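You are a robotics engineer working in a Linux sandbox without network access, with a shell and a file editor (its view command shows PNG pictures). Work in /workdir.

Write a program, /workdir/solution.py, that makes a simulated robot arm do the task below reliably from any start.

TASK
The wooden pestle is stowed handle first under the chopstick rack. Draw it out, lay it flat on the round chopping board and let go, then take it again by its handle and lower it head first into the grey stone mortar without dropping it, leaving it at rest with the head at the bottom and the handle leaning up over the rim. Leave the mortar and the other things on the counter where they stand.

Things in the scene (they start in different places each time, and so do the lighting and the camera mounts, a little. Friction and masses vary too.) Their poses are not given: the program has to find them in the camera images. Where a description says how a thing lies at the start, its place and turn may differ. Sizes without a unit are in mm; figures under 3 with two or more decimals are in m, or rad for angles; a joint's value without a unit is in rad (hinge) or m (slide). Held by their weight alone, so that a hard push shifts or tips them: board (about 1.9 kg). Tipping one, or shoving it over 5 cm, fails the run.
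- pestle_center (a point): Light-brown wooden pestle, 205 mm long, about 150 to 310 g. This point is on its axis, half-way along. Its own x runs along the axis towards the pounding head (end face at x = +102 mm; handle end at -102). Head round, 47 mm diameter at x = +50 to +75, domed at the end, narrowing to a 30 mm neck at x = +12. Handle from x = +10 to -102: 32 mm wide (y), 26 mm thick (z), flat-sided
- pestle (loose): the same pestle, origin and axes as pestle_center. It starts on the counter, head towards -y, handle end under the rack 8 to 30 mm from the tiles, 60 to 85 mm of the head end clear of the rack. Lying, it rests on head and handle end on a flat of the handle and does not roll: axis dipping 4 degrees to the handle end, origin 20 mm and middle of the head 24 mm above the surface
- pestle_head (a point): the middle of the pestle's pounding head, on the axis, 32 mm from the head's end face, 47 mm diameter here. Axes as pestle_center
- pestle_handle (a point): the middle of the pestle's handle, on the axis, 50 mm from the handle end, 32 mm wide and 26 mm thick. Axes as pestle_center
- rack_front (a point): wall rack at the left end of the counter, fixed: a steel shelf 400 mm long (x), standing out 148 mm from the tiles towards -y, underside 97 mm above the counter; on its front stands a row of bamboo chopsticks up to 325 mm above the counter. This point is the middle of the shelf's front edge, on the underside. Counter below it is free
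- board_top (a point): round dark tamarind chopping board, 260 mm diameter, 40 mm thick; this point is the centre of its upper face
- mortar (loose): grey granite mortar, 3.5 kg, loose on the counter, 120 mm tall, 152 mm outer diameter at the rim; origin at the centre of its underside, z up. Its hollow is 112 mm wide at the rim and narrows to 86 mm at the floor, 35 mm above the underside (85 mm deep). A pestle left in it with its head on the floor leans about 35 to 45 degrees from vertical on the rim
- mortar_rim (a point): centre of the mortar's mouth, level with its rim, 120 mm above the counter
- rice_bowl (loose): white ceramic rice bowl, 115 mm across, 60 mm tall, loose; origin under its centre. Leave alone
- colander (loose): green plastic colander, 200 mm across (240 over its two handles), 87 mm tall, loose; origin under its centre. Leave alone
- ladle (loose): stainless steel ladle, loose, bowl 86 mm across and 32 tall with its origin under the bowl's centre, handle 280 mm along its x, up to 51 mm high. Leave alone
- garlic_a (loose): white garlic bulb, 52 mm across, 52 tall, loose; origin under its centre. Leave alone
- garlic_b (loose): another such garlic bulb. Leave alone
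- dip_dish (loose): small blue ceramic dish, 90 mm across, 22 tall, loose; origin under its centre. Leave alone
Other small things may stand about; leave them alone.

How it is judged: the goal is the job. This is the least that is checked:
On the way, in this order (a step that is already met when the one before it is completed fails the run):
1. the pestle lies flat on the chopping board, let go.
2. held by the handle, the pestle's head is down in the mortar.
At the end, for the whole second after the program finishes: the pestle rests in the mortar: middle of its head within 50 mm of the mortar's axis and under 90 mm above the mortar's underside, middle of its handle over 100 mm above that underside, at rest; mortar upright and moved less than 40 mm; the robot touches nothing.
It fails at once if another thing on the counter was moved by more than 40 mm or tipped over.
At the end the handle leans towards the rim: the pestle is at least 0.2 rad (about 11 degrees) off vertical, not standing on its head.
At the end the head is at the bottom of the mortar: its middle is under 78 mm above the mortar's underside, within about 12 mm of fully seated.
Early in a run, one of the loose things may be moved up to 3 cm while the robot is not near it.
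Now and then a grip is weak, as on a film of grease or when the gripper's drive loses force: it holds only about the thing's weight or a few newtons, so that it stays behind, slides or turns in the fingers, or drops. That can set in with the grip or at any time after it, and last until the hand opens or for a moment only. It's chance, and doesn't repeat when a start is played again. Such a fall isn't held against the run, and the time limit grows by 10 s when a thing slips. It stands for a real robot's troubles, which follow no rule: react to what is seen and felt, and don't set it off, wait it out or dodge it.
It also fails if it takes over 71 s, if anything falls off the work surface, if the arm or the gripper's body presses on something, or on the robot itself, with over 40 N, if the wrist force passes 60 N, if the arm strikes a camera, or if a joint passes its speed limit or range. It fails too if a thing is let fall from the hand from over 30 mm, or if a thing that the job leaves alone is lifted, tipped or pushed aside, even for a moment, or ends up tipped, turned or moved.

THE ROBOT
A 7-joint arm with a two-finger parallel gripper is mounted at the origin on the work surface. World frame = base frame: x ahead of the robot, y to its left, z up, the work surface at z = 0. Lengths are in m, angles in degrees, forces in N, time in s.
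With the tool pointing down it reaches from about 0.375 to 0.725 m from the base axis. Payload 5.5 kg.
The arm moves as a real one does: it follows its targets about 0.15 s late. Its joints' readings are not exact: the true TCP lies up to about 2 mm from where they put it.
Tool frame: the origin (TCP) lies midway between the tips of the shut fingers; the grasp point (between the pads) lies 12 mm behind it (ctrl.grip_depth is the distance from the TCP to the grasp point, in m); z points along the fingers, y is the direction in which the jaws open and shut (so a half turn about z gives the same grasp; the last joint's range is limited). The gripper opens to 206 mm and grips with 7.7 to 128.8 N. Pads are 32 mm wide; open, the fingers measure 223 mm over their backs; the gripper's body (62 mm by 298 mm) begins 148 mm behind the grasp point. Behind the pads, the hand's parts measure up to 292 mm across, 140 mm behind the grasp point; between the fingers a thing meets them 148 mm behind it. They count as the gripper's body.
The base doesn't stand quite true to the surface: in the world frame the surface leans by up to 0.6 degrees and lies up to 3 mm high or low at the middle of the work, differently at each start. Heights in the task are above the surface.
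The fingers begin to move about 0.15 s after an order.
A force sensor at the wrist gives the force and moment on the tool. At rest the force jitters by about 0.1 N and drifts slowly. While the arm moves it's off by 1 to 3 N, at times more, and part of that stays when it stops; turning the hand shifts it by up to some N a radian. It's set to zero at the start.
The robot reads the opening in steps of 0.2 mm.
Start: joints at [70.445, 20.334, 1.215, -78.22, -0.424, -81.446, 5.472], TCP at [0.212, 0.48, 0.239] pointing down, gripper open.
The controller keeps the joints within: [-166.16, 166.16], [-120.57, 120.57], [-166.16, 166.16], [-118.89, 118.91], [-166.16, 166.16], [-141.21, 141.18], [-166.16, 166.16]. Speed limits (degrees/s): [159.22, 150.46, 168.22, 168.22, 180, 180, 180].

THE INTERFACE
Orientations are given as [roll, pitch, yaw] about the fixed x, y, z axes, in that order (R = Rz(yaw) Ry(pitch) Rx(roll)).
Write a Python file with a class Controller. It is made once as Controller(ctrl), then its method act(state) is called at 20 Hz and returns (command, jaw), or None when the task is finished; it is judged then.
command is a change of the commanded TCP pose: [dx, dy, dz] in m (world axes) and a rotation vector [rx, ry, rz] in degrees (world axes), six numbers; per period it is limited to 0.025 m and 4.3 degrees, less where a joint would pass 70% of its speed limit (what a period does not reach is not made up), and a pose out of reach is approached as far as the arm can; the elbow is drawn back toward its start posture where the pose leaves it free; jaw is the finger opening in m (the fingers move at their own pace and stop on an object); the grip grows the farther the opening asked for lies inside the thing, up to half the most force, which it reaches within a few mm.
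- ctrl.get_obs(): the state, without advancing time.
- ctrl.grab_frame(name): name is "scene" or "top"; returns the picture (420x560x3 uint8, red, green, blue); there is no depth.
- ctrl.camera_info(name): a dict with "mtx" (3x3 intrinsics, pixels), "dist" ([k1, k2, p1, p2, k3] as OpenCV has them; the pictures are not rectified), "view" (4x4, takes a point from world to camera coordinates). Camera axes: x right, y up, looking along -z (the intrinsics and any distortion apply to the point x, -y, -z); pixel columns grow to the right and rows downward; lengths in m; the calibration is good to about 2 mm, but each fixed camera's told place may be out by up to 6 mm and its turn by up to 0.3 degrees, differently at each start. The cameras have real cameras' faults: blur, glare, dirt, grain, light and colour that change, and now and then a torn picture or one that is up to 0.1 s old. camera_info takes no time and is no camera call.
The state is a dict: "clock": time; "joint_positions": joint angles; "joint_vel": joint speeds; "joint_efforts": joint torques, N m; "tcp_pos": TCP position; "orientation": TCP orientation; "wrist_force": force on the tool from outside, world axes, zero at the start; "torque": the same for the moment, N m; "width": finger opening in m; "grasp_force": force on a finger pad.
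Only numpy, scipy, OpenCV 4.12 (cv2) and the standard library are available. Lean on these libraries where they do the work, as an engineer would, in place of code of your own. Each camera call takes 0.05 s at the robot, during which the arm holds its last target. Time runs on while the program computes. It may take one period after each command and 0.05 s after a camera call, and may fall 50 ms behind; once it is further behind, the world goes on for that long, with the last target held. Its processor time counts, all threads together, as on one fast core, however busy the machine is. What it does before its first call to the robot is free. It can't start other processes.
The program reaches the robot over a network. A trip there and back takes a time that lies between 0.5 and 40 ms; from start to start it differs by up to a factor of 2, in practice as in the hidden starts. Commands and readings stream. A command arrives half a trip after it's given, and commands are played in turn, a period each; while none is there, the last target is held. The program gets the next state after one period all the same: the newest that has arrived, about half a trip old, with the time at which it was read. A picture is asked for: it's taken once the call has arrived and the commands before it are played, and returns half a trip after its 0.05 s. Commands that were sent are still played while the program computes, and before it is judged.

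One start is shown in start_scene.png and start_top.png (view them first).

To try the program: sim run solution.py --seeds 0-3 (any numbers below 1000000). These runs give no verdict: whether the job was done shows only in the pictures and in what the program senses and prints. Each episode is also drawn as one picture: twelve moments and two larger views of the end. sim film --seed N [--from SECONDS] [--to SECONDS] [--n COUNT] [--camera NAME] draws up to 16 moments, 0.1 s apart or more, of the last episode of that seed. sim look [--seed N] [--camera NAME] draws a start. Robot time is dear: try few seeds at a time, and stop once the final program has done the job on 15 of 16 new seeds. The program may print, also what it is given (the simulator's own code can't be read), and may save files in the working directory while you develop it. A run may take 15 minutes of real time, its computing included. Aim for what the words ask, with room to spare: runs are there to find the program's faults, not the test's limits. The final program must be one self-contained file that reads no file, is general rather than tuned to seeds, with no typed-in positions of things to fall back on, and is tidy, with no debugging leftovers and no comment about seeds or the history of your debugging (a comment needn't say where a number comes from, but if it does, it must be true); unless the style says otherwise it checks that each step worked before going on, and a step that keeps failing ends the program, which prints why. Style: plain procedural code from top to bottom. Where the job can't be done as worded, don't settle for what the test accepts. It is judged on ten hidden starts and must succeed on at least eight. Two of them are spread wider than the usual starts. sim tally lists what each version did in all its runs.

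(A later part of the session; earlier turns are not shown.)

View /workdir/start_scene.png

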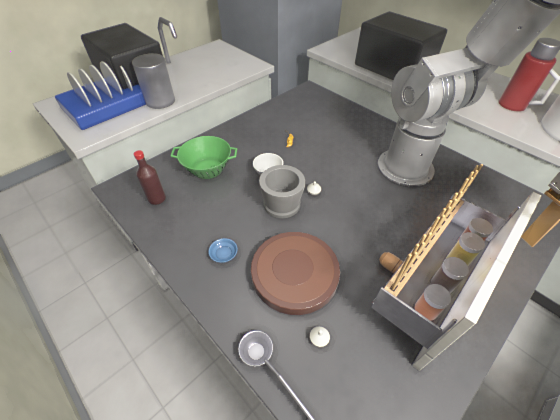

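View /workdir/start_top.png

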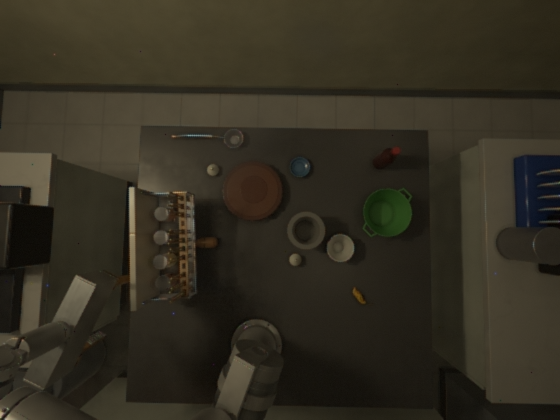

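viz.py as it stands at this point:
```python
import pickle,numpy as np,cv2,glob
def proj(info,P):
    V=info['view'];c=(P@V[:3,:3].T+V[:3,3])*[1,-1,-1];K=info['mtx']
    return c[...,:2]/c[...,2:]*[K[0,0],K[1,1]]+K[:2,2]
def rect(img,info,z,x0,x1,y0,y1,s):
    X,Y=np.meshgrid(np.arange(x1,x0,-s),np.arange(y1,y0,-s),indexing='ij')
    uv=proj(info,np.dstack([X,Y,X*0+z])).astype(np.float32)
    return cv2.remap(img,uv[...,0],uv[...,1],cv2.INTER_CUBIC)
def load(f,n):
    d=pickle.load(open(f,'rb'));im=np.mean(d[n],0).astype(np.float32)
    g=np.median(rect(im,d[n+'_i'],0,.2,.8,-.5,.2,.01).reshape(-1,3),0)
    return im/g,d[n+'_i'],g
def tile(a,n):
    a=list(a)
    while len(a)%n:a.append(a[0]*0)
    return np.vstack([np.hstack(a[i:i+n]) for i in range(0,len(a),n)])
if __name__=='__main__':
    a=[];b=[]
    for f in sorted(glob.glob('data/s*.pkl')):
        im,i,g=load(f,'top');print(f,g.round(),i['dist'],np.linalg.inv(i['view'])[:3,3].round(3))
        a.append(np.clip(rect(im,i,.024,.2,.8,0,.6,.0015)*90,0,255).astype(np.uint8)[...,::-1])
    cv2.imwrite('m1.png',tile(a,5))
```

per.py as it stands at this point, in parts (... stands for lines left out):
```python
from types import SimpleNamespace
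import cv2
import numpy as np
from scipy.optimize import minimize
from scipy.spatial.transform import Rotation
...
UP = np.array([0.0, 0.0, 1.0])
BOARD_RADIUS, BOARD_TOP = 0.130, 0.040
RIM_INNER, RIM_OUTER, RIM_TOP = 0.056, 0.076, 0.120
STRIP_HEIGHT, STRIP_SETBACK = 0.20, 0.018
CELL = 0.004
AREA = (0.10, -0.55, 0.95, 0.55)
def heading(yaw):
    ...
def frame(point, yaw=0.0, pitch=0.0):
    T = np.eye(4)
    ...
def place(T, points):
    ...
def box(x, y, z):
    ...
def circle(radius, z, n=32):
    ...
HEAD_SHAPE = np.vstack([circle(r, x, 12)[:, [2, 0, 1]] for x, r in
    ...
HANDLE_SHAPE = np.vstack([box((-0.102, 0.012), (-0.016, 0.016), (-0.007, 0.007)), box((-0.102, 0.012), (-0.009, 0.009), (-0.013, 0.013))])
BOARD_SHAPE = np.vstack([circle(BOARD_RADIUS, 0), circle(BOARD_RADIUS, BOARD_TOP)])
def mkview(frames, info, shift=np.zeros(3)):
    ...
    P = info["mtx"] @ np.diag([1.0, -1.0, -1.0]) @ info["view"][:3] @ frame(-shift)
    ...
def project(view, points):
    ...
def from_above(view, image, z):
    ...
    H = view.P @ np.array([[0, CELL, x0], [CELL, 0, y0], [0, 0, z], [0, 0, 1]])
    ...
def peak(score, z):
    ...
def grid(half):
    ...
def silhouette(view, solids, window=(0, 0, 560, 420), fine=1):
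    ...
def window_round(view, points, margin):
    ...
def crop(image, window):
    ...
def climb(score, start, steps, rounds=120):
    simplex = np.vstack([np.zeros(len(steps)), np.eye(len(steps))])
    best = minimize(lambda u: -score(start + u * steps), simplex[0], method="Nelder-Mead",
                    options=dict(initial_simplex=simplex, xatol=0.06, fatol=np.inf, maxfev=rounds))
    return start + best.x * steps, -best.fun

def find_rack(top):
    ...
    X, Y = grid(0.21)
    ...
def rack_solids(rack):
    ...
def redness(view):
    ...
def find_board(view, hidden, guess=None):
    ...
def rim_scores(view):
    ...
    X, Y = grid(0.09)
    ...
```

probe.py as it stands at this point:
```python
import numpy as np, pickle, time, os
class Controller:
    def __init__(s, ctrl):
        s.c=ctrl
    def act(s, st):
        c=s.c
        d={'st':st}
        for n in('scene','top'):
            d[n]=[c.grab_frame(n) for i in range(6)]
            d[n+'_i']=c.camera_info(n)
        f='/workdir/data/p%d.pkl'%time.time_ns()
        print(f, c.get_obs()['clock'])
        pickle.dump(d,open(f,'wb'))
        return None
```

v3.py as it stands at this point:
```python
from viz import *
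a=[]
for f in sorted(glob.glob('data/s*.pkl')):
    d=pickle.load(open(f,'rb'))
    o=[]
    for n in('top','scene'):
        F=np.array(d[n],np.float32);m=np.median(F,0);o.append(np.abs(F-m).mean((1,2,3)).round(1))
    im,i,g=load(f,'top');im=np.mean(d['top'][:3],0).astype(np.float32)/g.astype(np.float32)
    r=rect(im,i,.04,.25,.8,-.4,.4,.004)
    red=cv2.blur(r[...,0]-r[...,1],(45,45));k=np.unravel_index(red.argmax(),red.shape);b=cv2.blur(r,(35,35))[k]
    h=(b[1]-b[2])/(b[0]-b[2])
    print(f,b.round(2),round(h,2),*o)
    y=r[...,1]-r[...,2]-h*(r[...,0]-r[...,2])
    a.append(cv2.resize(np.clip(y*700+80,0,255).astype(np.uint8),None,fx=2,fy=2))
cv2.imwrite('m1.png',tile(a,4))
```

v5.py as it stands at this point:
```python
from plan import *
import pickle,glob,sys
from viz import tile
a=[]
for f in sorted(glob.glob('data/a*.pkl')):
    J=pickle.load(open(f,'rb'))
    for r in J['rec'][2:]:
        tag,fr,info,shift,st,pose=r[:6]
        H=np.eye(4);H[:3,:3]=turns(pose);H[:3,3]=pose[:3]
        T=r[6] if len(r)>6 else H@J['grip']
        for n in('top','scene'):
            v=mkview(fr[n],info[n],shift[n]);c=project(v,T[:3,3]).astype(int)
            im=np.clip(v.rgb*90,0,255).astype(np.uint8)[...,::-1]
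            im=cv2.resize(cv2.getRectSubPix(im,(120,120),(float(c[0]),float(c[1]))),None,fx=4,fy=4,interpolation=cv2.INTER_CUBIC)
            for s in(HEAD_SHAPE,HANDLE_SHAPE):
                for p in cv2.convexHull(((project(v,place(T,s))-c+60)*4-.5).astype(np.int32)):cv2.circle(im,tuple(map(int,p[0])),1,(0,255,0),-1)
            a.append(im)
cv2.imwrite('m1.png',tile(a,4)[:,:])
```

```bash
cd /workdir; cat > solution.py <<'E'
"""Draw the pestle from under the rack, lay it on the board, then lower it into the mortar.

Lengths are in m and angles in rad.
A hand pose is [x, y, z, yaw, tilt, roll] of the hand frame: origin at the grasp point,
z back along the fingers, y along the jaws' travel.
A pestle pose is a 4x4 matrix with x towards the head; job.grip is that pose in the hand frame.
Functions that move the arm are generators, yielding one command per period.
"""
from types import SimpleNamespace

import cv2
import numpy as np
from scipy.interpolate import CubicSpline
from scipy.optimize import minimize
from scipy.spatial.transform import Rotation

cv2.setNumThreads(1)

PERIOD = 0.05
UP = np.array([0.0, 0.0, 1.0])
CAMERAS = ("top", "scene")
PICTURE_SIZE = (560, 420)
CELL = 0.004                                  # side of a cell in the maps of the counter
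MAP_LOW, MAP_SHAPE = (0.10, -0.66), (212, 300)

BOARD_RADIUS, BOARD_TOP = 0.130, 0.040
RIM_INNER, RIM_OUTER, RIM_TOP = 0.056, 0.076, 0.120
SEATED_HEAD = 0.066                           # height of the head's middle on the mortar's floor
STRIP_HEIGHT, STRIP_SETBACK = 0.20, 0.018     # wooden strip that holds the chopsticks
SHELF_UNDERSIDE, RACK_TOP = 0.097, 0.335

HEAD_X, BALANCE_X = 0.070, 0.022              # places on the pestle's axis
LYING_HEIGHT, LYING_PITCH = 0.020, np.radians(-4)
PESTLE_X = np.array([-0.100, -0.075, -0.05, -0.03, -0.01, 0.012, 0.03, 0.05, 0.075])
PESTLE_R = np.array([0.013] * 5 + [0.015, 0.019, 0.0235, 0.0235])

SHOULDER_HEIGHT, UPPER_ARM, FOREARM, HAND_LENGTH = 0.333, 0.458, 0.365, 0.458
SIDE_STEPS = (0.100, -0.083, -0.064)          # sideways offsets at shoulder, elbow and wrist
TOOL_TO_HAND = np.diag([1.0, -1.0, -1.0])
POSE_SCALE = np.array([1, 1, 1, 0.2, 0.35, 0.5])   # makes turns comparable with distances
HAND_YAWS = np.radians(np.arange(-200, 200, 5))
EMPTY_WIDTH = 0.018


class Failure(Exception):
    """A step keeps failing; the message says why."""


# ---------------------------------------------------------------- geometry

def wrap(angle):
    return (angle + np.pi) % (2 * np.pi) - np.pi


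def heading(yaw):
    return np.array([np.cos(yaw), np.sin(yaw), 0.0])


def frame(point, yaw=0.0, pitch=0.0):
    """Pose whose x axis has the given yaw and dips by pitch."""
    cy, sy, cp, sp = np.cos(yaw), np.sin(yaw), np.cos(pitch), np.sin(pitch)
    return np.array([[cy * cp, -sy, cy * sp, point[0]],
                     [sy * cp, cy, sy * sp, point[1]],
                     [-sp, 0, cp, point[2]],
                     [0, 0, 0, 1]])


def pestle_at(head, yaw, pitch):
    return frame(head, yaw, pitch) @ frame((-HEAD_X, 0, 0))


def place(T, points):
    return points @ T[:3, :3].T + T[:3, 3]


def on_axis(pestle, x):
    return np.multiply.outer(x, pestle[:3, 0]) + pestle[:3, 3]


def yaw_of(T):
    return np.arctan2(T[1, 0], T[0, 0])


def lean_of(pestle):
    """Angle from standing on its head."""
    return np.arccos(np.clip(-pestle[2, 0], -1, 1))


def off_centre(points, centre):
    return np.linalg.norm((points - centre)[..., :2], axis=-1)


def turns(poses):
    return Rotation.from_euler("ZYX", poses[..., 3:]).as_matrix()


def matrix(pose):
    T = frame(pose[:3])
    T[:3, :3] = turns(pose)
    return T


def moved(poses, offset):
    return poses + np.concatenate([offset, np.zeros_like(offset)], axis=-1)


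def backed(poses, distance):
    return moved(poses, distance * turns(poses)[..., 2])


def at_height(pose, z):
    return moved(pose, (z - pose[2]) * UP)


def box(xs, ys, zs):
    return np.array([(x, y, z) for x in xs for y in ys for z in zs])


def circle(radius, z, n=32):
    a = np.arange(n) * 2 * np.pi / n
    return np.c_[radius * np.cos(a), radius * np.sin(a), np.full(n, z)]


def ball(radius):
    return radius * np.vstack([circle(np.cos(a), np.sin(a), 10) for a in np.linspace(-1.3, 1.3, 5)])


# Solids are convex, and are given by their corner points.
HEAD_SOLID = np.vstack([circle(r, x, 12)[:, [2, 0, 1]] for x, r in (
    (0.012, 0.014), (0.050, 0.023), (0.075, 0.023), (0.092, 0.0165), (0.102, 0.006))])
HANDLE_SOLID = box((-0.102, 0.012), (-0.0155, 0.0155), (-0.0125, 0.0125))
BOARD_SOLID = np.vstack([circle(BOARD_RADIUS, 0), circle(BOARD_RADIUS, BOARD_TOP)])
MORTAR_SOLID = np.vstack([circle(0.065, 0), circle(RIM_OUTER, RIM_TOP)])
RACK_SOLIDS = (box((-0.205, 0.205), (-0.002, 0.15), (SHELF_UNDERSIDE, 0.21)),
               box((-0.205, 0.205), (0.004, 0.04), (0.2, RACK_TOP)),
               box((-0.22, 0.22), (0.145, 0.175), (0, RACK_TOP)))
HAND_POINTS = np.vstack([box((-0.016, 0.016), (-0.048, 0.048), (-0.012, 0.04, 0.09)),
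                         box((-0.031, 0.031), np.linspace(-0.149, 0.149, 7), (0.14, 0.2, 0.26)),
                         box((-0.04, 0.04), (-0.04, 0.04), (0.32,)),
                         box((-0.08, 0.08), (-0.08, 0.08), (0.4,))])


def rack_solids(job):
    return [place(job.rack, solid) for solid in RACK_SOLIDS]


def robot_solids(job):
    """Generous outlines of the arm, hand and fingers where they are now."""
    q = np.radians(job.state["joint_positions"])
    T, knots = frame(SHOULDER_HEIGHT * UP), []
    for twist, bend, side, length in zip(q[0:6:2], q[1:6:2] * (1, -1, -1), SIDE_STEPS,
                                         (UPPER_ARM, FOREARM, 0.12)):
        T = T @ frame((0, 0, 0), twist, bend)
        knots += [T[:3, 3], place(T, np.array([0, side, 0]))]
        T = T @ frame((0, side, length))
    knots.append(T[:3, 3])
    solids = [np.vstack([ball(0.085) + a, ball(0.085) + b]) for a, b in zip(knots, knots[1:])]
    half = job.state["width"] / 2
    parts = [box((-0.038, 0.038), (-0.155, 0.155), (0.135, 0.26)),
             box((-0.045, 0.045), (-0.045, 0.045), (0.26, 0.4))]
    for side in (-1, 1):
        parts.append(box((-0.022, 0.022), (side * (half - 0.005), side * (half + 0.016)), (-0.018, 0.14)))
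    hand = matrix(measured_pose(job))
    return solids + [place(hand, part) for part in parts]


def support_height(job, points):
    """Height of the counter, board or mortar rim under each point."""
    on_rim = abs(off_centre(points, job.mortar) - (RIM_INNER + RIM_OUTER) / 2) < 0.012
    return np.maximum(BOARD_TOP * (off_centre(points, job.board) < BOARD_RADIUS), RIM_TOP * on_rim)


def resting_pestle(job, x, y, yaw):
    """The pestle with its head above (x, y), settled on whatever is under it."""
    below = np.outer(PESTLE_X - HEAD_X, heading(yaw)) + (x, y, 0)
    heights = support_height(job, below) + PESTLE_R
    slopes = np.linspace(-0.6, 0.6, 121)
    balance = (heights - np.outer(slopes, PESTLE_X - BALANCE_X)).max(axis=1)
    k = np.argmin(balance)
    return pestle_at((x, y, balance[k] + slopes[k] * (HEAD_X - BALANCE_X)), yaw, -np.arctan(slopes[k]))


# ---------------------------------------------------------------- pictures

def project(view, points):
    q = points @ view.P[:, :3].T + view.P[:, 3]
    return q[..., :2] / np.maximum(q[..., 2:], 0.05)


def from_above(view, image, z):
    """Map of the level plane at height z: rows run along x, columns along y."""
    H = view.P @ np.array([[0, CELL, MAP_LOW[0]], [CELL, 0, MAP_LOW[1]], [0, 0, z], [0, 0, 1]])
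    return cv2.warpPerspective(image, H, MAP_SHAPE[::-1], flags=cv2.INTER_LINEAR | cv2.WARP_INVERSE_MAP)


def map_points():
    return np.dstack([*(np.indices(MAP_SHAPE) * CELL), np.zeros(MAP_SHAPE)]) + (*MAP_LOW, 0)


def peak(score, cell=CELL):
    i, j = np.unravel_index(np.argmax(score), score.shape)
    return np.array([MAP_LOW[0] + i * cell, MAP_LOW[1] + j * cell, 0.0]), float(score[i, j])


def kernel_axes(half, yaw=0.0, cell=CELL):
    """Distances along and across the direction yaw, over a square kernel."""
    u = np.arange(-round(half / cell), round(half / cell) + 1) * cell
    x, y = np.meshgrid(u, u, indexing="ij")
    return x * np.cos(yaw) + y * np.sin(yaw), y * np.cos(yaw) - x * np.sin(yaw)


def correlate(image, kernel):
    return cv2.filter2D(image, -1, kernel.astype(np.float32), borderType=cv2.BORDER_CONSTANT)


def window_round(view, points, margin):
    uv = project(view, points)
    low = np.clip(uv.min(axis=0) - margin, 0, np.subtract(PICTURE_SIZE, 1)).astype(int)
    high = np.clip(uv.max(axis=0) + margin, low + 1, PICTURE_SIZE).astype(int)
    return np.s_[low[1]:high[1], low[0]:high[0]]


def silhouette(view, solids, window=np.s_[0:PICTURE_SIZE[1], 0:PICTURE_SIZE[0]], fine=1):
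    """Share of each pixel of the window that the solids cover."""
    rows, columns = window
    size = (columns.stop - columns.start, rows.stop - rows.start)
    canvas = np.zeros((size[1] * fine, size[0] * fine), np.uint8)
    for solid in solids:
        uv = (project(view, solid) - (columns.start, rows.start) + 0.5) * fine - 0.5
        cv2.fillConvexPoly(canvas, cv2.convexHull(np.round(uv * 8).astype(np.int32)), 255, shift=3)
    return cv2.resize(canvas, size, interpolation=cv2.INTER_AREA).astype(np.float32) / 255


def climb(score, start, steps):
    """Local maximum of score near start."""
    simplex = np.vstack([np.zeros(len(steps)), np.eye(len(steps))])
    best = minimize(lambda u: -score(start + u * steps), simplex[0], method="Nelder-Mead",
                    options=dict(initial_simplex=simplex, xatol=0.07, fatol=np.inf, maxfev=130))
    return start + best.x * steps


def take_view(job, name):
    """Average of enough pictures to tame the grain, scaled so that the counter is (1, 1, 1)."""
    info = job.ctrl.camera_info(name)
    P = info["mtx"] @ np.diag([1.0, -1.0, -1.0]) @ info["view"][:3] @ frame(-job.camera_shift[name])
    view = SimpleNamespace(name=name, P=P)
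    u, v = project(view, box(np.linspace(0.25, 0.8, 30), np.linspace(-0.5, 0.15, 30), (0,))).T.astype(int)
    counter = np.clip(v, 0, PICTURE_SIZE[1] - 1), np.clip(u, 0, PICTURE_SIZE[0] - 1)
    pictures = [job.ctrl.grab_frame(name) for _ in range(3)]
    samples = [p[counter] / np.maximum(np.median(p[counter], axis=0), 1) for p in pictures]
    grain = np.median(np.std([s[:, 0] - s[:, 2] for s in samples], axis=0, ddof=1))
    pictures += [job.ctrl.grab_frame(name) for _ in range(min(int((grain / 0.04) ** 2), 5))]
    rgb = np.mean(pictures, axis=0, dtype=np.float32)
    if np.any(info["dist"]):
        rgb = cv2.undistort(rgb, info["mtx"], info["dist"])
    view.rgb = rgb / np.maximum(np.median(rgb[counter], axis=0), 1)
    view.warm = view.rgb[..., 0] - view.rgb[..., 2]
    view.yellow = view.rgb[..., 1] - view.rgb[..., 2]
    view.seen = 1 - silhouette(view, robot_solids(job))
    return view


# ---------------------------------------------------------------- finding things

def find_rack(top):
    """Pose of the middle of the shelf's front edge, from the long wooden strip above it."""
    wood = from_above(top, np.clip(top.yellow, 0, 0.5) * top.seen, STRIP_HEIGHT)
    wood[map_points()[..., 1] < 0] = 0

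    def best_strip(yaw):
        along, across = kernel_axes(0.2, yaw)
        ridge = sum(k * np.exp(-(across / 0.011 + shift) ** 2) for k, shift in ((1, 0), (-0.7, 2), (-0.3, -2)))
        ridge *= abs(along) < 0.195
        return *peak(correlate(wood, ridge / abs(ridge).sum())), yaw

    yaw = max(map(best_strip, np.radians(np.arange(-60, 61, 4))), key=lambda s: s[1])[2]
    point, score, yaw = max(map(best_strip, yaw + np.radians([-2.6, -1.3, 0, 1.3, 2.6])), key=lambda s: s[1])
    return frame(point - STRIP_SETBACK * heading(yaw + np.pi / 2), yaw) if score > 0.02 else None


def find_board(view, guess=None):
    """Centre of the board's underside, from the outline of the big red-brown disc."""
    red = view.rgb[..., 0] - view.rgb[..., 1]
    if guess is None:
        r = np.hypot(*kernel_axes(0.16))
        disc, ring = r < BOARD_RADIUS, (r > BOARD_RADIUS) & (r < 0.16)
        from_top = from_above(view, np.clip(red, 0, 0.4) * view.seen, BOARD_TOP)
        guess, _ = peak(correlate(from_top, disc / disc.sum() - 0.5 * ring / ring.sum()))
    window = window_round(view, BOARD_SOLID + guess, 14)
    red = cv2.GaussianBlur(red[window], (0, 0), 0.8) / (view.rgb[window][..., 0] + 0.3)
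    inside = silhouette(view, [BOARD_SOLID + guess], window) > 0
    seen = view.seen[window]
    if seen[inside].mean() < 0.5:
        return None
    level = np.median(red[inside & (seen > 0)])
    if level < 0.03:
        return None
    votes = (np.clip(red / level, 0, 0.8) - 0.4) * seen
    xy = climb(lambda p: (silhouette(view, [BOARD_SOLID + (*p, 0)], window, 3) * votes).sum(),
               guess[:2], np.full(2, 0.006))
    return np.r_[xy, 0.0]


def find_mortar(views, guess=None):
    """Centre of the mortar's underside, from the two edges of its light rim."""
    x, y = kernel_axes(0.088)
    r = np.hypot(x, y) + 1e-9
    inner, outer = (np.exp(-((r - radius) / 0.003) ** 2) for radius in (RIM_INNER, RIM_OUTER))
    edges = inner / inner.sum() - outer / outer.sum()
    score = np.zeros(MAP_SHAPE)
    for view in views:
        grey = cv2.GaussianBlur(from_above(view, np.log(view.rgb.min(axis=2) + 0.2), RIM_TOP), (0, 0), 0.8)
        gx, gy = cv2.Sobel(grey, -1, 0, 1) / 8, cv2.Sobel(grey, -1, 1, 0) / 8
        weight = from_above(view, view.seen, RIM_TOP) / (np.hypot(gx, gy) + 0.02)
        score += correlate(gx * weight, edges * x / r) + correlate(gy * weight, edges * y / r)
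    if guess is not None:
        score[off_centre(map_points(), guess) > 0.06] = 0
    point, best = peak(cv2.GaussianBlur(score, (0, 0), 0.6))
    return point if best > 1.0 else None


def mark_wood(job, view):
    """Set view.wood: how much more wood-coloured each pixel is than the scene without the pestle."""
    empty = job.empty_scene[view.name]
    on_board = silhouette(view, [BOARD_SOLID * (1.04, 1.04, 1) + job.board]) > 0
    more_yellow = view.yellow - np.maximum(empty.yellow, empty.board_yellow)
    wood = np.where(on_board, 2 * more_yellow, view.warm - empty.warm)
    view.wood = np.clip(wood / empty.board_warm, -0.4, 2.0).astype(np.float32)


def remember_empty_scene(job, view):
    """Keep the first view's colours, leaving out the counter by the rack where the pestle lies."""
    on_board = silhouette(view, [BOARD_SOLID + job.board]) * view.seen > 0
    by_rack = silhouette(view, [place(job.rack, box((-0.25, 0.25), (-0.14, 0.1), (0, 0.05)))]) > 0
    cleared = (by_rack & ~on_board) | (view.seen == 0)
    warm = cv2.GaussianBlur(view.warm, (0, 0), 1.0)
    levels = np.clip(warm * 100 + 128, 0, 255).astype(np.uint8)
    levels[on_board | (view.seen == 0)] = 128
    tint = (cv2.medianBlur(levels, 41).astype(np.float32) - 128) / 100
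    job.empty_scene[view.name] = SimpleNamespace(
        warm=np.where(cleared, tint, warm), yellow=cv2.GaussianBlur(view.yellow, (0, 0), 1.5) * ~cleared,
        board_warm=max(np.median(view.warm[on_board]), 0.15), board_yellow=np.median(view.yellow[on_board]))


def match(views, pestle):
    """How much wood colour the pestle's outline explains, how many pixels of it are in sight,
    and the share of these that are wood-coloured."""
    solids = [place(pestle, HEAD_SOLID), place(pestle, HANDLE_SOLID)]
    explained = area = filled = 0.0
    for view in views:
        window = window_round(view, np.vstack(solids), 2)
        cover = silhouette(view, solids, window, 4)
        weight, wood = cover * view.seen[window], view.wood[window]
        explained += max((weight * wood).sum(), 0) ** 2 / ((weight * cover).sum() + 5)
        area += weight.sum()
        filled += weight[wood > 0.3].sum()
    return SimpleNamespace(explained=explained, area=area, filled=filled / max(area, 1))


def best_fit(views, model, starts, steps):
    """Refine the most promising of the starting parameters of model; return the pose."""
    def score(p):
        return match(views, model(*p)).explained
    return model(*climb(score, np.array(max(starts, key=score)), np.array(steps)))


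def convincing(views, pestle):
    fit = match(views, pestle)
    return fit.area > 90 and fit.filled > 0.7


def find_pestle(job, views):
    """Pose of the pestle lying anywhere or standing in the mortar; None if it is not seen well."""
    on_board = off_centre(map_points(), job.board) < BOARD_RADIUS
    votes = np.zeros(MAP_SHAPE, np.float32)
    for view in views:
        wall = silhouette(view, [MORTAR_SOLID + job.mortar]) - silhouette(view, [circle(RIM_INNER, RIM_TOP) + job.mortar])
        view.seen = view.seen * (1 - wall)
        vote = (np.clip(view.wood, 0, 1) - 0.45) * view.seen
        votes += np.where(on_board, from_above(view, vote, BOARD_TOP + LYING_HEIGHT), from_above(view, vote, LYING_HEIGHT))
    votes = cv2.blur(votes, (2, 2))[::2, ::2].copy()
    peaks = []
    for yaw in np.radians(np.arange(0, 360, 10)):
        along, across = kernel_axes(0.11, yaw, 2 * CELL)
        radius = np.interp(along, [*PESTLE_X, 0.102], [*np.maximum(PESTLE_R, 0.016), 0.01], left=-1, right=-1)
        point, score = peak(correlate(votes, np.clip((radius - abs(across)) / (2 * CELL) + 0.5, 0, 1)), 2 * CELL)
        peaks.append((score, *(point + HEAD_X * heading(yaw))[:2], yaw))
    peaks.sort(reverse=True)

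    def lying(x, y, yaw):
        return resting_pestle(job, x, y, yaw)

    def standing(dx, dy, yaw, lean):
        head = job.mortar + (*np.clip([dx, dy], -0.025, 0.025), SEATED_HEAD)
        return pestle_at(head, yaw, np.pi / 2 - np.clip(lean, 0, np.radians(55)))

    one_way = [p[1:] for p in peaks if np.cos(p[3] - peaks[0][3]) > 0][:5]
    other_way = [p[1:] for p in peaks if np.cos(p[3] - peaks[0][3]) <= 0][:5]
    leaning = [(*(0.01 * heading(yaw)[:2]), yaw, np.radians(40)) for yaw in np.radians(np.arange(0, 360, 15))]
    fits = [best_fit(views, lying, starts, (0.005, 0.005, 0.1)) for starts in (one_way, other_way)]
    fits.append(best_fit(views, standing, leaning, (0.006, 0.006, 0.12, 0.1)))
    pestle = max(fits, key=lambda fit: match(views, fit).explained)
    return pestle if convincing(views, pestle) else None


def find_grip(job, views):
    """The pestle's pose in the hand, which differs from job.grip if it has slid or turned."""
    hand = matrix(measured_pose(job))

    def slipped(swing, slide, sag):
        return hand @ frame((0, 0, 0), 0, swing) @ job.grip @ frame((slide, 0, sag))

    def fitted(starts):
        return best_fit(views, slipped, starts, (0.08, 0.006, 0.004))

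    expected = hand @ job.grip
    stayed = fitted([(0, 0, 0)])
    anywhere = fitted([(swing, slide, 0) for swing in np.radians(np.arange(-100, 101, 10))
                       for slide in (-0.04, -0.02, 0, 0.02, 0.04)])
    seen = max(stayed, anywhere, key=lambda fit: match(views, fit).explained)
    shift = np.linalg.norm(on_axis(seen, PESTLE_X) - on_axis(expected, PESTLE_X), axis=1).max()
    clearly_better = match(views, seen).explained > 1.25 * match(views, expected).explained
    if shift > 0.018 and clearly_better and convincing(views, seen):
        return np.linalg.inv(hand) @ seen
    return job.grip


def survey(job):
    """Find rack, board and mortar, make the two cameras agree, and return the pestle's pose."""
    for _ in range(3):
        job.camera_shift = {name: np.zeros(3) for name in CAMERAS}
        views = top, scene = [take_view(job, name) for name in CAMERAS]
        job.rack = find_rack(top)
        if job.rack is None:
            missing = "rack"
            continue
        for view in views:
            view.seen *= 1 - silhouette(view, rack_solids(job))
        by_top = find_board(top)
        if by_top is None:
            missing = "board"
            continue
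        by_scene = find_board(scene, by_top)
        if by_scene is None or off_centre(by_scene, by_top) > 0.03:
            by_scene = by_top
        job.board = 0.6 * by_top + 0.4 * by_scene
        job.rack[:3, 3] += job.board - by_top
        for view, centre in zip(views, (by_top, by_scene)):
            job.camera_shift[view.name] = job.board - centre
            view.P = view.P @ frame(centre - job.board)
            remember_empty_scene(job, view)
            mark_wood(job, view)
        job.mortar = find_mortar(views)
        if job.mortar is None:
            missing = "mortar"
            continue
        pestle = find_pestle(job, views)
        if pestle is not None:
            return pestle
        missing = "pestle"
    raise Failure(f"the {missing} was not found in the pictures")


def look(job):
    """Take fresh views, and follow the board and the mortar in case they have been moved."""
    views = [take_view(job, name) for name in CAMERAS]
    for view in views:
        view.seen *= 1 - silhouette(view, rack_solids(job))
    if job.grip is None:
        centres = [find_board(view, job.board) for view in views]
        centres = [centre for centre in centres if centre is not None]
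        if centres and min(off_centre(centre, job.board) for centre in centres) > 0.01:
            job.board = np.mean(centres, axis=0)
    mortar = find_mortar(views, job.mortar)
    if mortar is not None:
        job.mortar = mortar
    for view in views:
        mark_wood(job, view)
    return views


# ---------------------------------------------------------------- planning

def arm_joints(poses):
    """Rough joint angles with the elbow upright (joint 3 left out), and the shoulder-wrist span."""
    R = turns(poses)
    wrist = poses[:, :3] + HAND_LENGTH * R[:, :, 2]
    side = sum(SIDE_STEPS)
    out = np.sqrt(np.maximum(wrist[:, 0] ** 2 + wrist[:, 1] ** 2 - side ** 2, 1e-4))
    rise = wrist[:, 2] - SHOULDER_HEIGHT
    span = np.hypot(out, rise)
    base = np.arctan2(wrist[:, 1], wrist[:, 0]) - np.arctan2(side, out)
    elbow = np.arccos(np.clip((span ** 2 - UPPER_ARM ** 2 - FOREARM ** 2) / (2 * UPPER_ARM * FOREARM), -1, 1))
    shoulder = np.arctan2(out, rise) - np.arctan2(FOREARM * np.sin(elbow), UPPER_ARM + FOREARM * np.cos(elbow))
    forearm = Rotation.from_euler("ZY", np.c_[base, shoulder + elbow]).as_matrix()
    M = forearm.transpose(0, 2, 1) @ R @ TOOL_TO_HAND
    twist, bend = np.arctan2(M[:, 1, 2], M[:, 0, 2]), np.arccos(np.clip(M[:, 2, 2], -1, 1))
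    rough = base - poses[:, 3]
    last = rough + wrap(np.arctan2(-M[:, 2, 1], M[:, 2, 0]) - rough)
    return np.c_[base, shoulder, elbow, twist, bend, last], span


def box_distance(points, low, high):
    d = np.maximum(np.subtract(low, points), points - high)
    return np.linalg.norm(np.maximum(d, 0), axis=-1) + np.minimum(d.max(axis=-1), 0)


def post_distance(points, centre, radius, top):
    side, above = off_centre(points, centre) - radius, points[..., 2] - top
    return np.hypot(np.maximum(side, 0), np.maximum(above, 0)) + np.minimum(np.maximum(side, above), 0)


def shortfall(values, least):
    """For each pose, the square of the worst lack in cm."""
    lack = 100 * np.maximum(least - values, 0)
    return lack.reshape(len(lack), -1).max(axis=1) ** 2


def trouble(job, poses, grip=None, floor=-1.0):
    """Cost of each pose for nearing the arm's limits or an obstacle, or for dipping below floor."""
    joints, span = arm_joints(poses)
    bend, last = np.degrees(joints[:, 4]), np.degrees(joints[:, 5])
    cost = 3 * shortfall(span, 0.438) + 2 * shortfall(-span, -0.78)
    cost += shortfall(np.c_[bend - 25, 128 - bend, 150 - abs(last)] / 300, 0)
    to_rack = np.linalg.inv(job.rack)
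    turned = turns(poses).transpose(0, 2, 1)
    hand = HAND_POINTS @ turned + poses[:, None, :3]
    cost += shortfall(box_distance(place(to_rack, hand), (-0.215, 0, 0.08), (0.215, 0.17, RACK_TOP)), 0.03)
    cost += 2 * shortfall(post_distance(hand, job.mortar, RIM_OUTER, RIM_TOP), 0.01)
    cost += shortfall(post_distance(hand, np.zeros(3), 0.17, 2.0), 0.03)
    cost += shortfall(hand[..., 2], floor)
    if grip is not None:
        axis = on_axis(grip, PESTLE_X) @ turned + poses[:, None, :3]
        by_rack = place(to_rack, axis)
        shelf = box_distance(by_rack, (-0.215, 0, SHELF_UNDERSIDE), (0.215, 0.17, RACK_TOP))
        tiles = box_distance(by_rack, (-0.215, 0.16, -1), (0.215, 0.3, RACK_TOP))
        cost += 6 * shortfall(np.minimum(shelf, tiles) - PESTLE_R, 0.012)
        cost += 3 * shortfall(post_distance(axis, job.mortar, RIM_OUTER, RIM_TOP) - PESTLE_R, 0.02)
        cost += shortfall(axis[..., 2] - PESTLE_R, floor)
    return cost


def plan_path(job, corners, floor, count=20):
    """Relax the line through the corners into a short, smooth path with little trouble."""
    scale = 100 * POSE_SCALE
    corners = np.array(corners) * scale
    length = np.r_[0, np.cumsum(np.linalg.norm(np.diff(corners, axis=0), axis=1) + 1e-6)]
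    path = np.array([np.interp(np.linspace(0, length[-1], count), length, c) for c in corners.T]).T
    nudges = 1e-3 * np.vstack([np.zeros(6), np.eye(6)])
    pull, stiffness = np.array([0.15, 0.5]) * count / max(length[-1], 1)

    def cost_and_slope(inner):
        path[1:-1] = inner.reshape(-1, 6)
        nudged = (path[1:-1] + nudges[:, None]).reshape(-1, 6) / scale
        costs = trouble(job, nudged, job.grip, floor).reshape(len(nudges), -1)
        steps, bends = np.diff(path, axis=0), np.diff(path, 2, axis=0)
        slope = (costs[1:] - costs[0]).T / 1e-3 - 2 * pull * bends
        slope += 2 * stiffness * np.diff(np.pad(bends, ((1, 1), (0, 0))), 2, axis=0)
        return costs[0].sum() + pull * (steps ** 2).sum() + stiffness * (bends ** 2).sum(), slope.ravel()

    best = minimize(cost_and_slope, path[1:-1].ravel(), jac=True, method="L-BFGS-B",
                    options=dict(maxiter=70, ftol=1e-4))
    path[1:-1] = best.x.reshape(-1, 6)
    return path / scale


def effort(poses, start):
    return 5 * np.linalg.norm((poses - start) * POSE_SCALE, axis=1)


def vantage(job, near, points):
    """A pose close to near from which the arm leaves the points in sight of the cameras."""
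    offsets = np.arange(-0.3, 0.31, 0.06)
    poses = np.array([(near[0] + dx, near[1] + dy, z, near[3], tilt, 0) for dx in offsets for dy in offsets
                      for z in (0.15, 0.22, 0.3) for tilt in (near[4], 0) if z > points[:, 2].max() + 0.02])
    cost = trouble(job, poses) + 2 * effort(poses, near)
    poses, cost = poses[cost < 12 + cost.min()], cost[cost < 12 + cost.min()]
    in_hand = np.vstack([box((0,), np.linspace(-0.12, 0.12, 5), (0.2,)), box((0,), (0,), (0.3, 0.38)),
                         box((0,), (-0.045, 0.045), (0.01, 0.06, 0.11))])
    elbow = Rotation.from_euler("ZY", arm_joints(poses)[0][:, :2]).apply((0, 0.05, UPPER_ARM)) + SHOULDER_HEIGHT * UP
    balls = np.concatenate([in_hand @ turns(poses).transpose(0, 2, 1) + poses[:, None, :3],
                            np.linspace(backed(poses, HAND_LENGTH)[:, :3], elbow, 5, axis=1)], axis=1)
    radii = np.array([0.065] * 7 + [0.03] * 6 + [0.12] * 5)
    for name, weight in zip(CAMERAS, (12, 3)):
        rays = np.linalg.inv(job.ctrl.camera_info(name)["view"])[:3, 3] - points
        rays /= np.linalg.norm(rays, axis=1, keepdims=True)
        d = balls[:, :, None] - points
        gaps = np.linalg.norm(d - (d * rays).sum(axis=-1, keepdims=True) * rays, axis=-1) - radii[:, None]
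        cost += weight * np.clip(1 - gaps.min(axis=1) / 0.02, 0, 1).mean(axis=1)
    return poses[np.argmin(cost)]


def holding(grip, pestle, centre, yaws):
    """Hand poses of the given yaws that hold the pestle as given, but for a turn about centre."""
    hand = pestle @ np.linalg.inv(grip)
    yaw, tilt, roll = Rotation.from_matrix(hand[:3, :3]).as_euler("ZYX")
    points = Rotation.from_euler("z", (yaws - yaw)[:, None]).apply(hand[:3, 3] - centre) + centre
    return np.c_[points, yaws, np.tile((tilt, roll), (len(yaws), 1))]


def tip_drop(job, tilt):
    """How far the fingers' lowest corner is below the grasp point."""
    return job.ctrl.grip_depth * np.cos(tilt) + 0.016 * abs(np.sin(tilt))


def grasps(job, pestle, places, tilts, skews=(0.0,)):
    """Grasps across the pestle, with their costs. A positive tilt leans the hand towards the head.
    The first of the places and of the skews is preferred."""
    options = np.array([(x, tilt, skew, half) for x in places for tilt in tilts for skew in skews for half in range(-2, 3)])
    x, tilt, skew, half = options.T
    poses = np.c_[on_axis(pestle, x), yaw_of(pestle) + skew + half * np.pi, tilt * (-1) ** half, 0 * x]
    tips = box((-0.018, 0.018), (-0.045, 0, 0.045), (-job.ctrl.grip_depth,))
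    ground = support_height(job, tips @ turns(poses).transpose(0, 2, 1) + poses[:, None, :3]).max(axis=1)
    wanted = poses[:, 2] - 0.004
    poses[:, 2] = np.maximum(wanted, ground + tip_drop(job, tilt) + 0.002)
    cost = trouble(job, poses) + trouble(job, backed(poses, 0.06)) + 20 * shortfall(wanted - poses[:, 2], -0.008)
    return poses, cost + 60 * abs(x - places[0]) + 25 * abs(skew)


def handle_grasps(job, pestle):
    square_on = np.pi / 2 - lean_of(pestle)
    poses, cost = grasps(job, pestle, (-0.052, -0.07, -0.035), square_on + np.radians([-30, -21, -14, -7, 0, 10]))
    return poses, cost + 2 * abs(abs(poses[:, 4] ) - abs(square_on + np.radians(-21)))


def choose_head_grasp(job, pestle):
    poses, cost = grasps(job, pestle, (0.064, 0.072, 0.056), np.radians(np.arange(-10, 31, 2.5)), np.radians([0, -7, 7]))
    cost += 0.3 * effort(poses, job.pose) + 2 * abs(abs(poses[:, 4]) - np.radians(20))
    return poses[np.argmin(cost)], cost.min()


def choose_handle_grasp(job, pestle):
    """The grasp on the handle that is easy both to reach and to go on from."""
    poses, cost = handle_grasps(job, pestle)
    cost += effort(poses, job.pose)
    order = np.argsort(cost)[:6]
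    onward = [choose_seat(job, np.linalg.inv(matrix(poses[k])) @ pestle, poses[k], [30])[1] for k in order]
    k = order[np.argmin(cost[order] + onward)]
    return poses[k], cost[k]


def choose_lay(job):
    """The hand pose that lays the pestle in the middle of the board with its handle in reach."""
    flat = frame(job.board + (BOARD_TOP + LYING_HEIGHT) * UP, 0, LYING_PITCH)
    poses = holding(job.grip, flat, job.board, HAND_YAWS)
    cost = trouble(job, poses, job.grip) + effort(poses, job.pose)
    order = np.argsort(cost)[:24:2]
    onward = []
    for k in order:
        next_poses, next_cost = handle_grasps(job, matrix(poses[k]) @ job.grip)
        onward.append((next_cost + effort(next_poses, poses[k])).min())
    return poses[order[np.argmin(cost[order] + onward)]]


def choose_seat(job, grip, start, leans):
    """The hand pose that puts the head on the mortar's floor at one of the leans (degrees), and its cost."""
    def seats(lean):
        head = job.mortar + (0.012 * np.sin(np.radians(lean)), 0, SEATED_HEAD)
        return holding(grip, pestle_at(head, 0, np.radians(90 - lean)), job.mortar, HAND_YAWS)

    poses = np.vstack([seats(lean) for lean in leans])
    cost = trouble(job, poses) + trouble(job, moved(poses, 0.11 * UP)) + 0.6 * effort(poses, start)
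    cost += np.tile(trouble(job, seats(40)), len(leans)) + 4 * np.maximum(abs(poses[:, 4]) - np.radians(45), 0)
    return poses[np.argmin(cost)], cost.min()


# ---------------------------------------------------------------- moving

def measured_pose(job):
    R = Rotation.from_euler("xyz", job.state["orientation"], degrees=True).as_matrix() @ TOOL_TO_HAND
    pose = np.r_[job.state["tcp_pos"] + job.ctrl.grip_depth * R[:, 2], Rotation.from_matrix(R).as_euler("ZYX")]
    q = np.radians(job.state["joint_positions"])
    rough = q[0] + 0.7 * q[2] - q[6]
    pose[3] = rough + wrap(pose[3] - rough)
    return pose


def dropped(job):
    return job.grip is not None and job.state["width"] < EMPTY_WIDTH


def command(job, pose):
    shift = backed(pose, -job.ctrl.grip_depth) - backed(job.pose, -job.ctrl.grip_depth)
    turn = Rotation.from_matrix(turns(pose) @ turns(job.pose).T).as_rotvec(degrees=True)
    job.pose = pose
    yield np.r_[shift[:3], turn], job.jaw


def wait(job, seconds):
    for _ in range(round(seconds / PERIOD)):
        yield np.zeros(6), job.jaw


def settle(job):
    """Wait for the arm to stop; True if it stands where it was sent."""
    yield from wait(job, 0.2)
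    for _ in range(12):
        if np.abs(job.state["joint_vel"]).max() < 2.5:
            break
        yield from wait(job, PERIOD)
    actual = measured_pose(job)
    if np.linalg.norm((actual - job.pose) * POSE_SCALE) < 0.012:
        return True
    job.pose = actual
    return False


def set_jaw(job, opening):
    job.jaw = opening
    yield from wait(job, 0.25)
    for _ in range(20):
        before = job.state["width"]
        yield from wait(job, 0.1)
        if abs(job.state["width"] - before) < 0.001:
            break


def follow(job, poses, speed, force_limit=20.0):
    """Move smoothly through the poses. Returns False, having stopped, on a contact (job.push is
    then its direction) or on losing the pestle."""
    poses = np.vstack([job.pose, poses])
    path = CubicSpline(np.linspace(0, 1, len(poses)), poses, bc_type="natural")(np.linspace(0, 1, 80))
    steps = np.diff(path, axis=0)
    joint_steps = abs(np.diff(arm_joints(path)[0], axis=0))
    times = np.max([np.linalg.norm(steps[:, :3], axis=1) / speed,
                    np.linalg.norm(steps[:, 3:], axis=1) / min(np.radians(75), 6 * speed),
                    (joint_steps / np.radians([70, 70, 75, 85, 85, 95])).max(axis=1)], axis=0)
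    times = np.r_[0, np.cumsum(times + 1e-6)]
    ramp = np.hanning(2 + int(np.clip(50 * speed, 2, 11)))
    progress = np.convolve(np.ones(int(times[-1] / PERIOD) + 1), ramp).cumsum()
    at_rest = job.state["wrist_force"].copy()
    for t in progress / progress[-1] * times[-1]:
        yield from command(job, np.array([np.interp(t, times, c) for c in path.T]))
        force = job.state["wrist_force"] - at_rest
        if np.linalg.norm(force) > force_limit:
            job.push = force / np.linalg.norm(force)
            yield from glide(job, moved(measured_pose(job), 0.004 * job.push))
            return False
        if dropped(job):
            yield from settle(job)
            return False
    return True


def glide(job, pose):
    """Go to a nearby pose as fast as the commands allow, and stop there."""
    count = int(np.linalg.norm((pose - job.pose) * POSE_SCALE) / 0.012) + 1
    for between in np.linspace(job.pose, pose, count + 1)[1:]:
        yield from command(job, between)
    yield from wait(job, 0.15)
    yield from settle(job)


def travel(job, corners, floor, speed=0.35):
    """Go to the last of the corners on a planned path; True on arriving."""
    goal = corners[-1]
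    overhead = [at_height(job.pose, 0.37), at_height(goal, 0.37), goal]
    for route in (corners, overhead):
        path = plan_path(job, [job.pose, *route], floor)
        costs = trouble(job, path, job.grip)
        if costs.max() < min(max(costs[0], costs[-1]) + 6, 60):
            arrived = yield from follow(job, path[1:], speed)
            return (yield from settle(job)) and arrived
    raise Failure("no clear path was found for the arm")


def feel_down(job, pose, above, below, speed):
    """Go briskly to just above pose, then creep down until a touch or until below it.
    False if something is met on the brisk part."""
    if not (yield from follow(job, [moved(pose, above * UP)], 0.06, 7.0)):
        return False
    yield from settle(job)
    yield from follow(job, [moved(pose, -below * UP)], speed, 3.0)
    return not dropped(job)


# ---------------------------------------------------------------- the job

def in_mortar(job, pestle):
    head = on_axis(pestle, HEAD_X)
    return off_centre(head, job.mortar) < 0.04 and head[2] < SEATED_HEAD + 0.012


def flat_on_board(job, pestle):
    ends = on_axis(pestle, np.array([-0.1, 0.075]))
    return off_centre(ends, job.board).max() < BOARD_RADIUS - 0.005 and abs(pestle[2, 0]) < 0.15


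def choose_grasp(job, pestle, part):
    return (choose_head_grasp if part == "head" else choose_handle_grasp)(job, pestle)


def locate(job, expected, part):
    """Get the arm out of the cameras' way, near the next grasp if there is one, and find the pestle."""
    near = job.pose
    if part is not None:
        grasp, cost = choose_grasp(job, expected, part)
        if cost < 40:
            near = backed(grasp, 0.1)
    points = on_axis(expected, np.linspace(-0.1, 0.1, 5))
    points = points[place(np.linalg.inv(job.rack), points)[:, 1] < 0.03]
    points = np.vstack([points, on_axis(expected, 0.1), job.mortar + RIM_TOP * UP])
    whole_counter = box(np.linspace(0.3, 0.75, 4), np.linspace(-0.45, 0.25, 6), (0.03,))
    for wanted in (points, points, whole_counter):
        goal = vantage(job, near, wanted)
        height = max(job.pose[2], goal[2])
        yield from travel(job, [at_height(job.pose, height), at_height(goal, height), goal], 0.12)
        pestle = find_pestle(job, look(job))
        if pestle is not None:
            return pestle
    raise Failure("the pestle is not to be seen")


def let_go(job):
    """Open the hand and draw it back; returns where the pestle was last believed to be."""
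    pestle = matrix(measured_pose(job)) @ job.grip
    if dropped(job):
        pestle = resting_pestle(job, *on_axis(pestle, HEAD_X)[:2], yaw_of(pestle))
    job.grip = None
    yield from set_jaw(job, max(job.state["width"] + 0.028, 0.06))
    yield from follow(job, [backed(job.pose, 0.06)], 0.2)
    return pestle


def take(job, pestle, part):
    """Grip the pestle by its "head" or "handle". Returns None, or what went wrong."""
    grasp, cost = choose_grasp(job, pestle, part)
    if cost > 60:
        raise Failure(f"the pestle lies where its {part} cannot be reached")
    job.jaw, narrowest, widest = (0.082, 0.040, 0.053) if part == "head" else (0.068, 0.023, 0.037)
    if not (yield from travel(job, [backed(grasp, 0.06)], 0.06)):
        return f"the arm did not get to the {part}"
    reached = yield from feel_down(job, grasp, 0.006, 0.0, 0.008)
    if reached:
        opening = job.jaw
        yield from set_jaw(job, 0.0)
        if narrowest < job.state["width"] < widest and job.state["grasp_force"] > 30:
            hand = measured_pose(job)
            in_hand = np.linalg.inv(matrix(hand)) @ pestle
            # Closing centres the pestle between the jaws and turns it square to them.
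            along = in_hand[:3, 0] * (1, 0, 1)
            job.grip = frame(in_hand[:3, 3] * (1, 0, 1), yaw_of(frame((0, 0, 0)) * 0 + np.diag([along[0], 1, 1, 1])),
                             np.arctan2(-along[2], abs(along[0])))
            return None
        yield from set_jaw(job, opening)
    yield from follow(job, [backed(job.pose, 0.06)], 0.15, 35.0)
    return f"the grip on the {part} was not sound" if reached else f"the fingers struck something by the {part}"


def check_grip(job):
    """Look at the held pestle and update job.grip; True if it has moved in the fingers."""
    before = job.grip
    job.grip = find_grip(job, look(job))
    return job.grip is not before


def lay_on_board(job):
    """Carry the held pestle to the board and rest it there. Returns None, or what went wrong."""
    yield from follow(job, [moved(job.pose, 0.036 * UP)], 0.12)
    for _ in range(3):
        if dropped(job):
            break
        lay = choose_lay(job)
        corners = [moved(lay, 0.04 * UP)]
        depth = place(np.linalg.inv(job.rack), on_axis(matrix(job.pose) @ job.grip, PESTLE_X))[:, 1].max()
        if depth > 0:
            corners.insert(0, moved(job.pose, -depth * job.rack[:3, 1] + 0.02 * UP))
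        arrived = yield from travel(job, corners, 0.058, 0.2)
        if dropped(job):
            break
        if check_grip(job) and arrived:
            lay = choose_lay(job)
            arrived = yield from travel(job, [moved(lay, 0.04 * UP)], 0.058, 0.2)
        if arrived and (yield from feel_down(job, lay, 0.007, 0.008, 0.008)):
            return None
        if not dropped(job):
            check_grip(job)
    if dropped(job):
        return "the pestle slipped from the hand on the way to the board"
    raise Failure("the pestle cannot be brought down flat on the board")


def lean_on_rim(job):
    """Swing the held pestle about its head until it touches the rim."""
    pestle = matrix(job.pose) @ job.grip
    head, start = on_axis(pestle, HEAD_X), lean_of(pestle)
    for end, speed in ((np.radians(27), 0.08), (np.radians(45), 0.02)):
        if start < end - 0.03:
            arc = [holding(job.grip, pestle_at(head, 0, np.pi / 2 - lean), head, job.pose[3:4])[0]
                   for lean in np.linspace(start, end, 5)[1:]]
            if not (yield from follow(job, arc, speed, 3.0 + 30 * speed)):
                break
            start = end


def stand_in_mortar(job):
    """Carry the held pestle to the mortar and seat it there. Returns None, or what went wrong."""
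    yield from follow(job, [moved(job.pose, (0.04 + 0.07 * (job.pose[2] > RIM_TOP)) * UP)], 0.15)
    leans, nudge = [30], np.zeros(3)
    for _ in range(3):
        if dropped(job):
            break
        hover = moved(choose_seat(job, job.grip, job.pose, leans)[0], 0.11 * UP)
        risen = at_height(job.pose, hover[2] - 0.03)
        risen[4] = (job.pose[4] + hover[4]) / 2
        yield from travel(job, [risen, hover], 0.1, 0.25)
        if dropped(job):
            break
        if check_grip(job):
            leans, nudge = range(0, 31, 3), np.zeros(3)
        seat = moved(choose_seat(job, job.grip, moved(job.pose, -0.11 * UP), leans)[0], nudge)
        if np.linalg.norm((moved(seat, 0.11 * UP) - job.pose) * POSE_SCALE) > 0.006:
            if not (yield from travel(job, [moved(seat, 0.11 * UP)], 0.1, 0.2)):
                continue
        if (yield from feel_down(job, seat, 0.012, 0.014, 0.012)):
            yield from lean_on_rim(job)
            return None
        if not dropped(job):
            nudge = nudge + 0.01 * job.push * (1, 1, 0)
            yield from follow(job, [at_height(job.pose, seat[2] + 0.11)], 0.12)
    if dropped(job):
        return "the pestle slipped from the hand on the way to the mortar"
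    yield from lay_on_board(job)
    return "the pestle's head did not get down to the mortar's floor"


def do_the_job(job):
    job.pose = measured_pose(job)
    yield from wait(job, PERIOD)
    pestle = survey(job)
    yield from follow(job, [at_height(job.pose, RACK_TOP + 0.035)], 0.35)

    laid = seated = False
    next_part, problem = "head", None
    for _ in range(9):
        pestle = yield from locate(job, pestle, next_part)
        if seated and in_mortar(job, pestle) and lean_of(pestle) > np.radians(15):
            print("Done: the pestle leans in the mortar.")
            return
        laid = laid or flat_on_board(job, pestle)
        seated = False

        # The head is the part to take until the pestle has lain on the board, and also later
        # if a slip has left the handle out of reach.
        next_part = "handle" if in_mortar(job, pestle) or (laid and choose_handle_grasp(job, pestle)[1] < 25) else "head"
        problem = yield from take(job, pestle, next_part)
        if problem is None:
            if laid and next_part == "handle":
                problem = yield from stand_in_mortar(job)
                seated = problem is None
                after = None
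            else:
                problem = yield from lay_on_board(job)
                after = "handle"
            pestle = yield from let_go(job)
            next_part = next_part if problem else after
        if problem:
            print(f"Trying again: {problem}.")
    raise Failure(problem or "the pestle does not stay where it is put")


class Controller:
    def __init__(self, ctrl):
        self.job = SimpleNamespace(ctrl=ctrl, state=None, pose=None, jaw=0.082, grip=None, push=np.zeros(3),
                                   rack=None, board=None, mortar=None, camera_shift={}, empty_scene={})
        self.steps = do_the_job(self.job)

    def act(self, state):
        self.job.state = state
        try:
            return next(self.steps, None)
        except Failure as why:
            print(f"Giving up: {why}.")
            return None
E
python3 - <<'E'
s=open('solution.py').read()
old=s[s.index("            hand = measured_pose(job)\n            in_hand"):s.index("            return None\n        yield from set_jaw(job, opening)")]
s=s.replace(old,"""            # Closing centres the pestle between the jaws and turns it square to them.
            found = np.linalg.inv(matrix(measured_pose(job))) @ pestle
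            job.grip = frame(found[:3, 3] * (1, 0, 1), np.pi * (found[0, 0] < 0), -np.arcsin(found[2, 0]))
""").replace("poses[:, 4] )","poses[:, 4])")
open('solution.py','w').write(s)
E
cat > t3.py <<'E'
import solution as S,pickle,glob,time,sys,numpy as np,cv2
from solution import *
from viz import tile
np.set_printoptions(suppress=True,linewidth=200,precision=3)
class C:
    grip_depth=.0115
    def set(s,fr,info):s.fr=fr;s.info=info;s.k=0
    def grab_frame(s,n):s.k+=1;return s.fr[n][s.k%len(s.fr[n])]
    def camera_info(s,n):return s.info[n]
def draw(v,T,c,job=None):
    c=project(v,c).astype(int);out=[]
    for im in (np.clip(v.rgb*90,0,255).astype(np.uint8)[...,::-1],np.dstack([np.clip(v.wood*90+40,0,255)]*2+[np.where(v.seen<.5,200,np.clip(v.wood*90+40,0,255))]).astype(np.uint8)):
        im=cv2.resize(cv2.getRectSubPix(im,(110,110),(float(c[0]),float(c[1]))),None,fx=2.2,fy=2.2,interpolation=cv2.INTER_CUBIC)
        if T is not None:
          for s in(HEAD_SOLID,HANDLE_SOLID):cv2.polylines(im,[cv2.convexHull((((project(v,place(T,s))-c+55)*2.2-.5)*8).astype(np.int32))],True,(0,255,0),1,shift=3)
        out.append(im)
    return out
def rep(V,T):
    if T is None:return None
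    m=match(V,T);return on_axis(T,HEAD_X),round(np.degrees(yaw_of(T))),round(np.degrees(lean_of(T))),round(m.explained),round(m.area),round(m.filled,2)
if __name__=='__main__':
  fp=S.find_pestle
  def spy(job,V):
    job.V=V;return fp(job,V)
  S.find_pestle=spy
  for f in sorted(glob.glob('data/s*.pkl')):
    d=pickle.load(open(f,'rb'));c=C();c.set(d,{n:d[n+'_i'] for n in CAMERAS});job=Controller(c).job;job.state=d['st'];t=time.process_time()
    T=survey(job);print(f,c.k,rep(job.V,T),job.mortar,round(time.process_time()-t,2))
  a=[]
  for f in sorted(glob.glob('data/a*.pkl')):
    J=pickle.load(open(f,'rb'));c=C();job=Controller(c).job
    for r in J['rec']:
        tag,fr,info,shift,st,pose=r[:6];c.set(fr,info);job.state=st;t=time.process_time();job.grip=None
        if tag=='start':T=survey(job);V=job.V
        elif tag.startswith('held'):
            E=r[6] if len(r)>6 else matrix(pose)@J['grip'];job.grip=g0=np.linalg.inv(matrix(pose))@E;V=look(job);print('  unchanged',find_grip(job,V) is g0,rep(V,E))
            job.grip=frame((0,0,0),0,.5)@g0@frame((.015,0,0));T=matrix(measured_pose(job))@find_grip(job,V)
        else: V=look(job);T=find_pestle(job,V)
        print(f,tag,rep(V,T),job.board,job.mortar,round(time.process_time()-t,2))
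        if tag!='start':
          for v in V:a+=draw(v,T,T[:3,3] if T is not None else job.board)
  cv2.imwrite('m1.png',tile(a,8))
E
python3 t3.py
```

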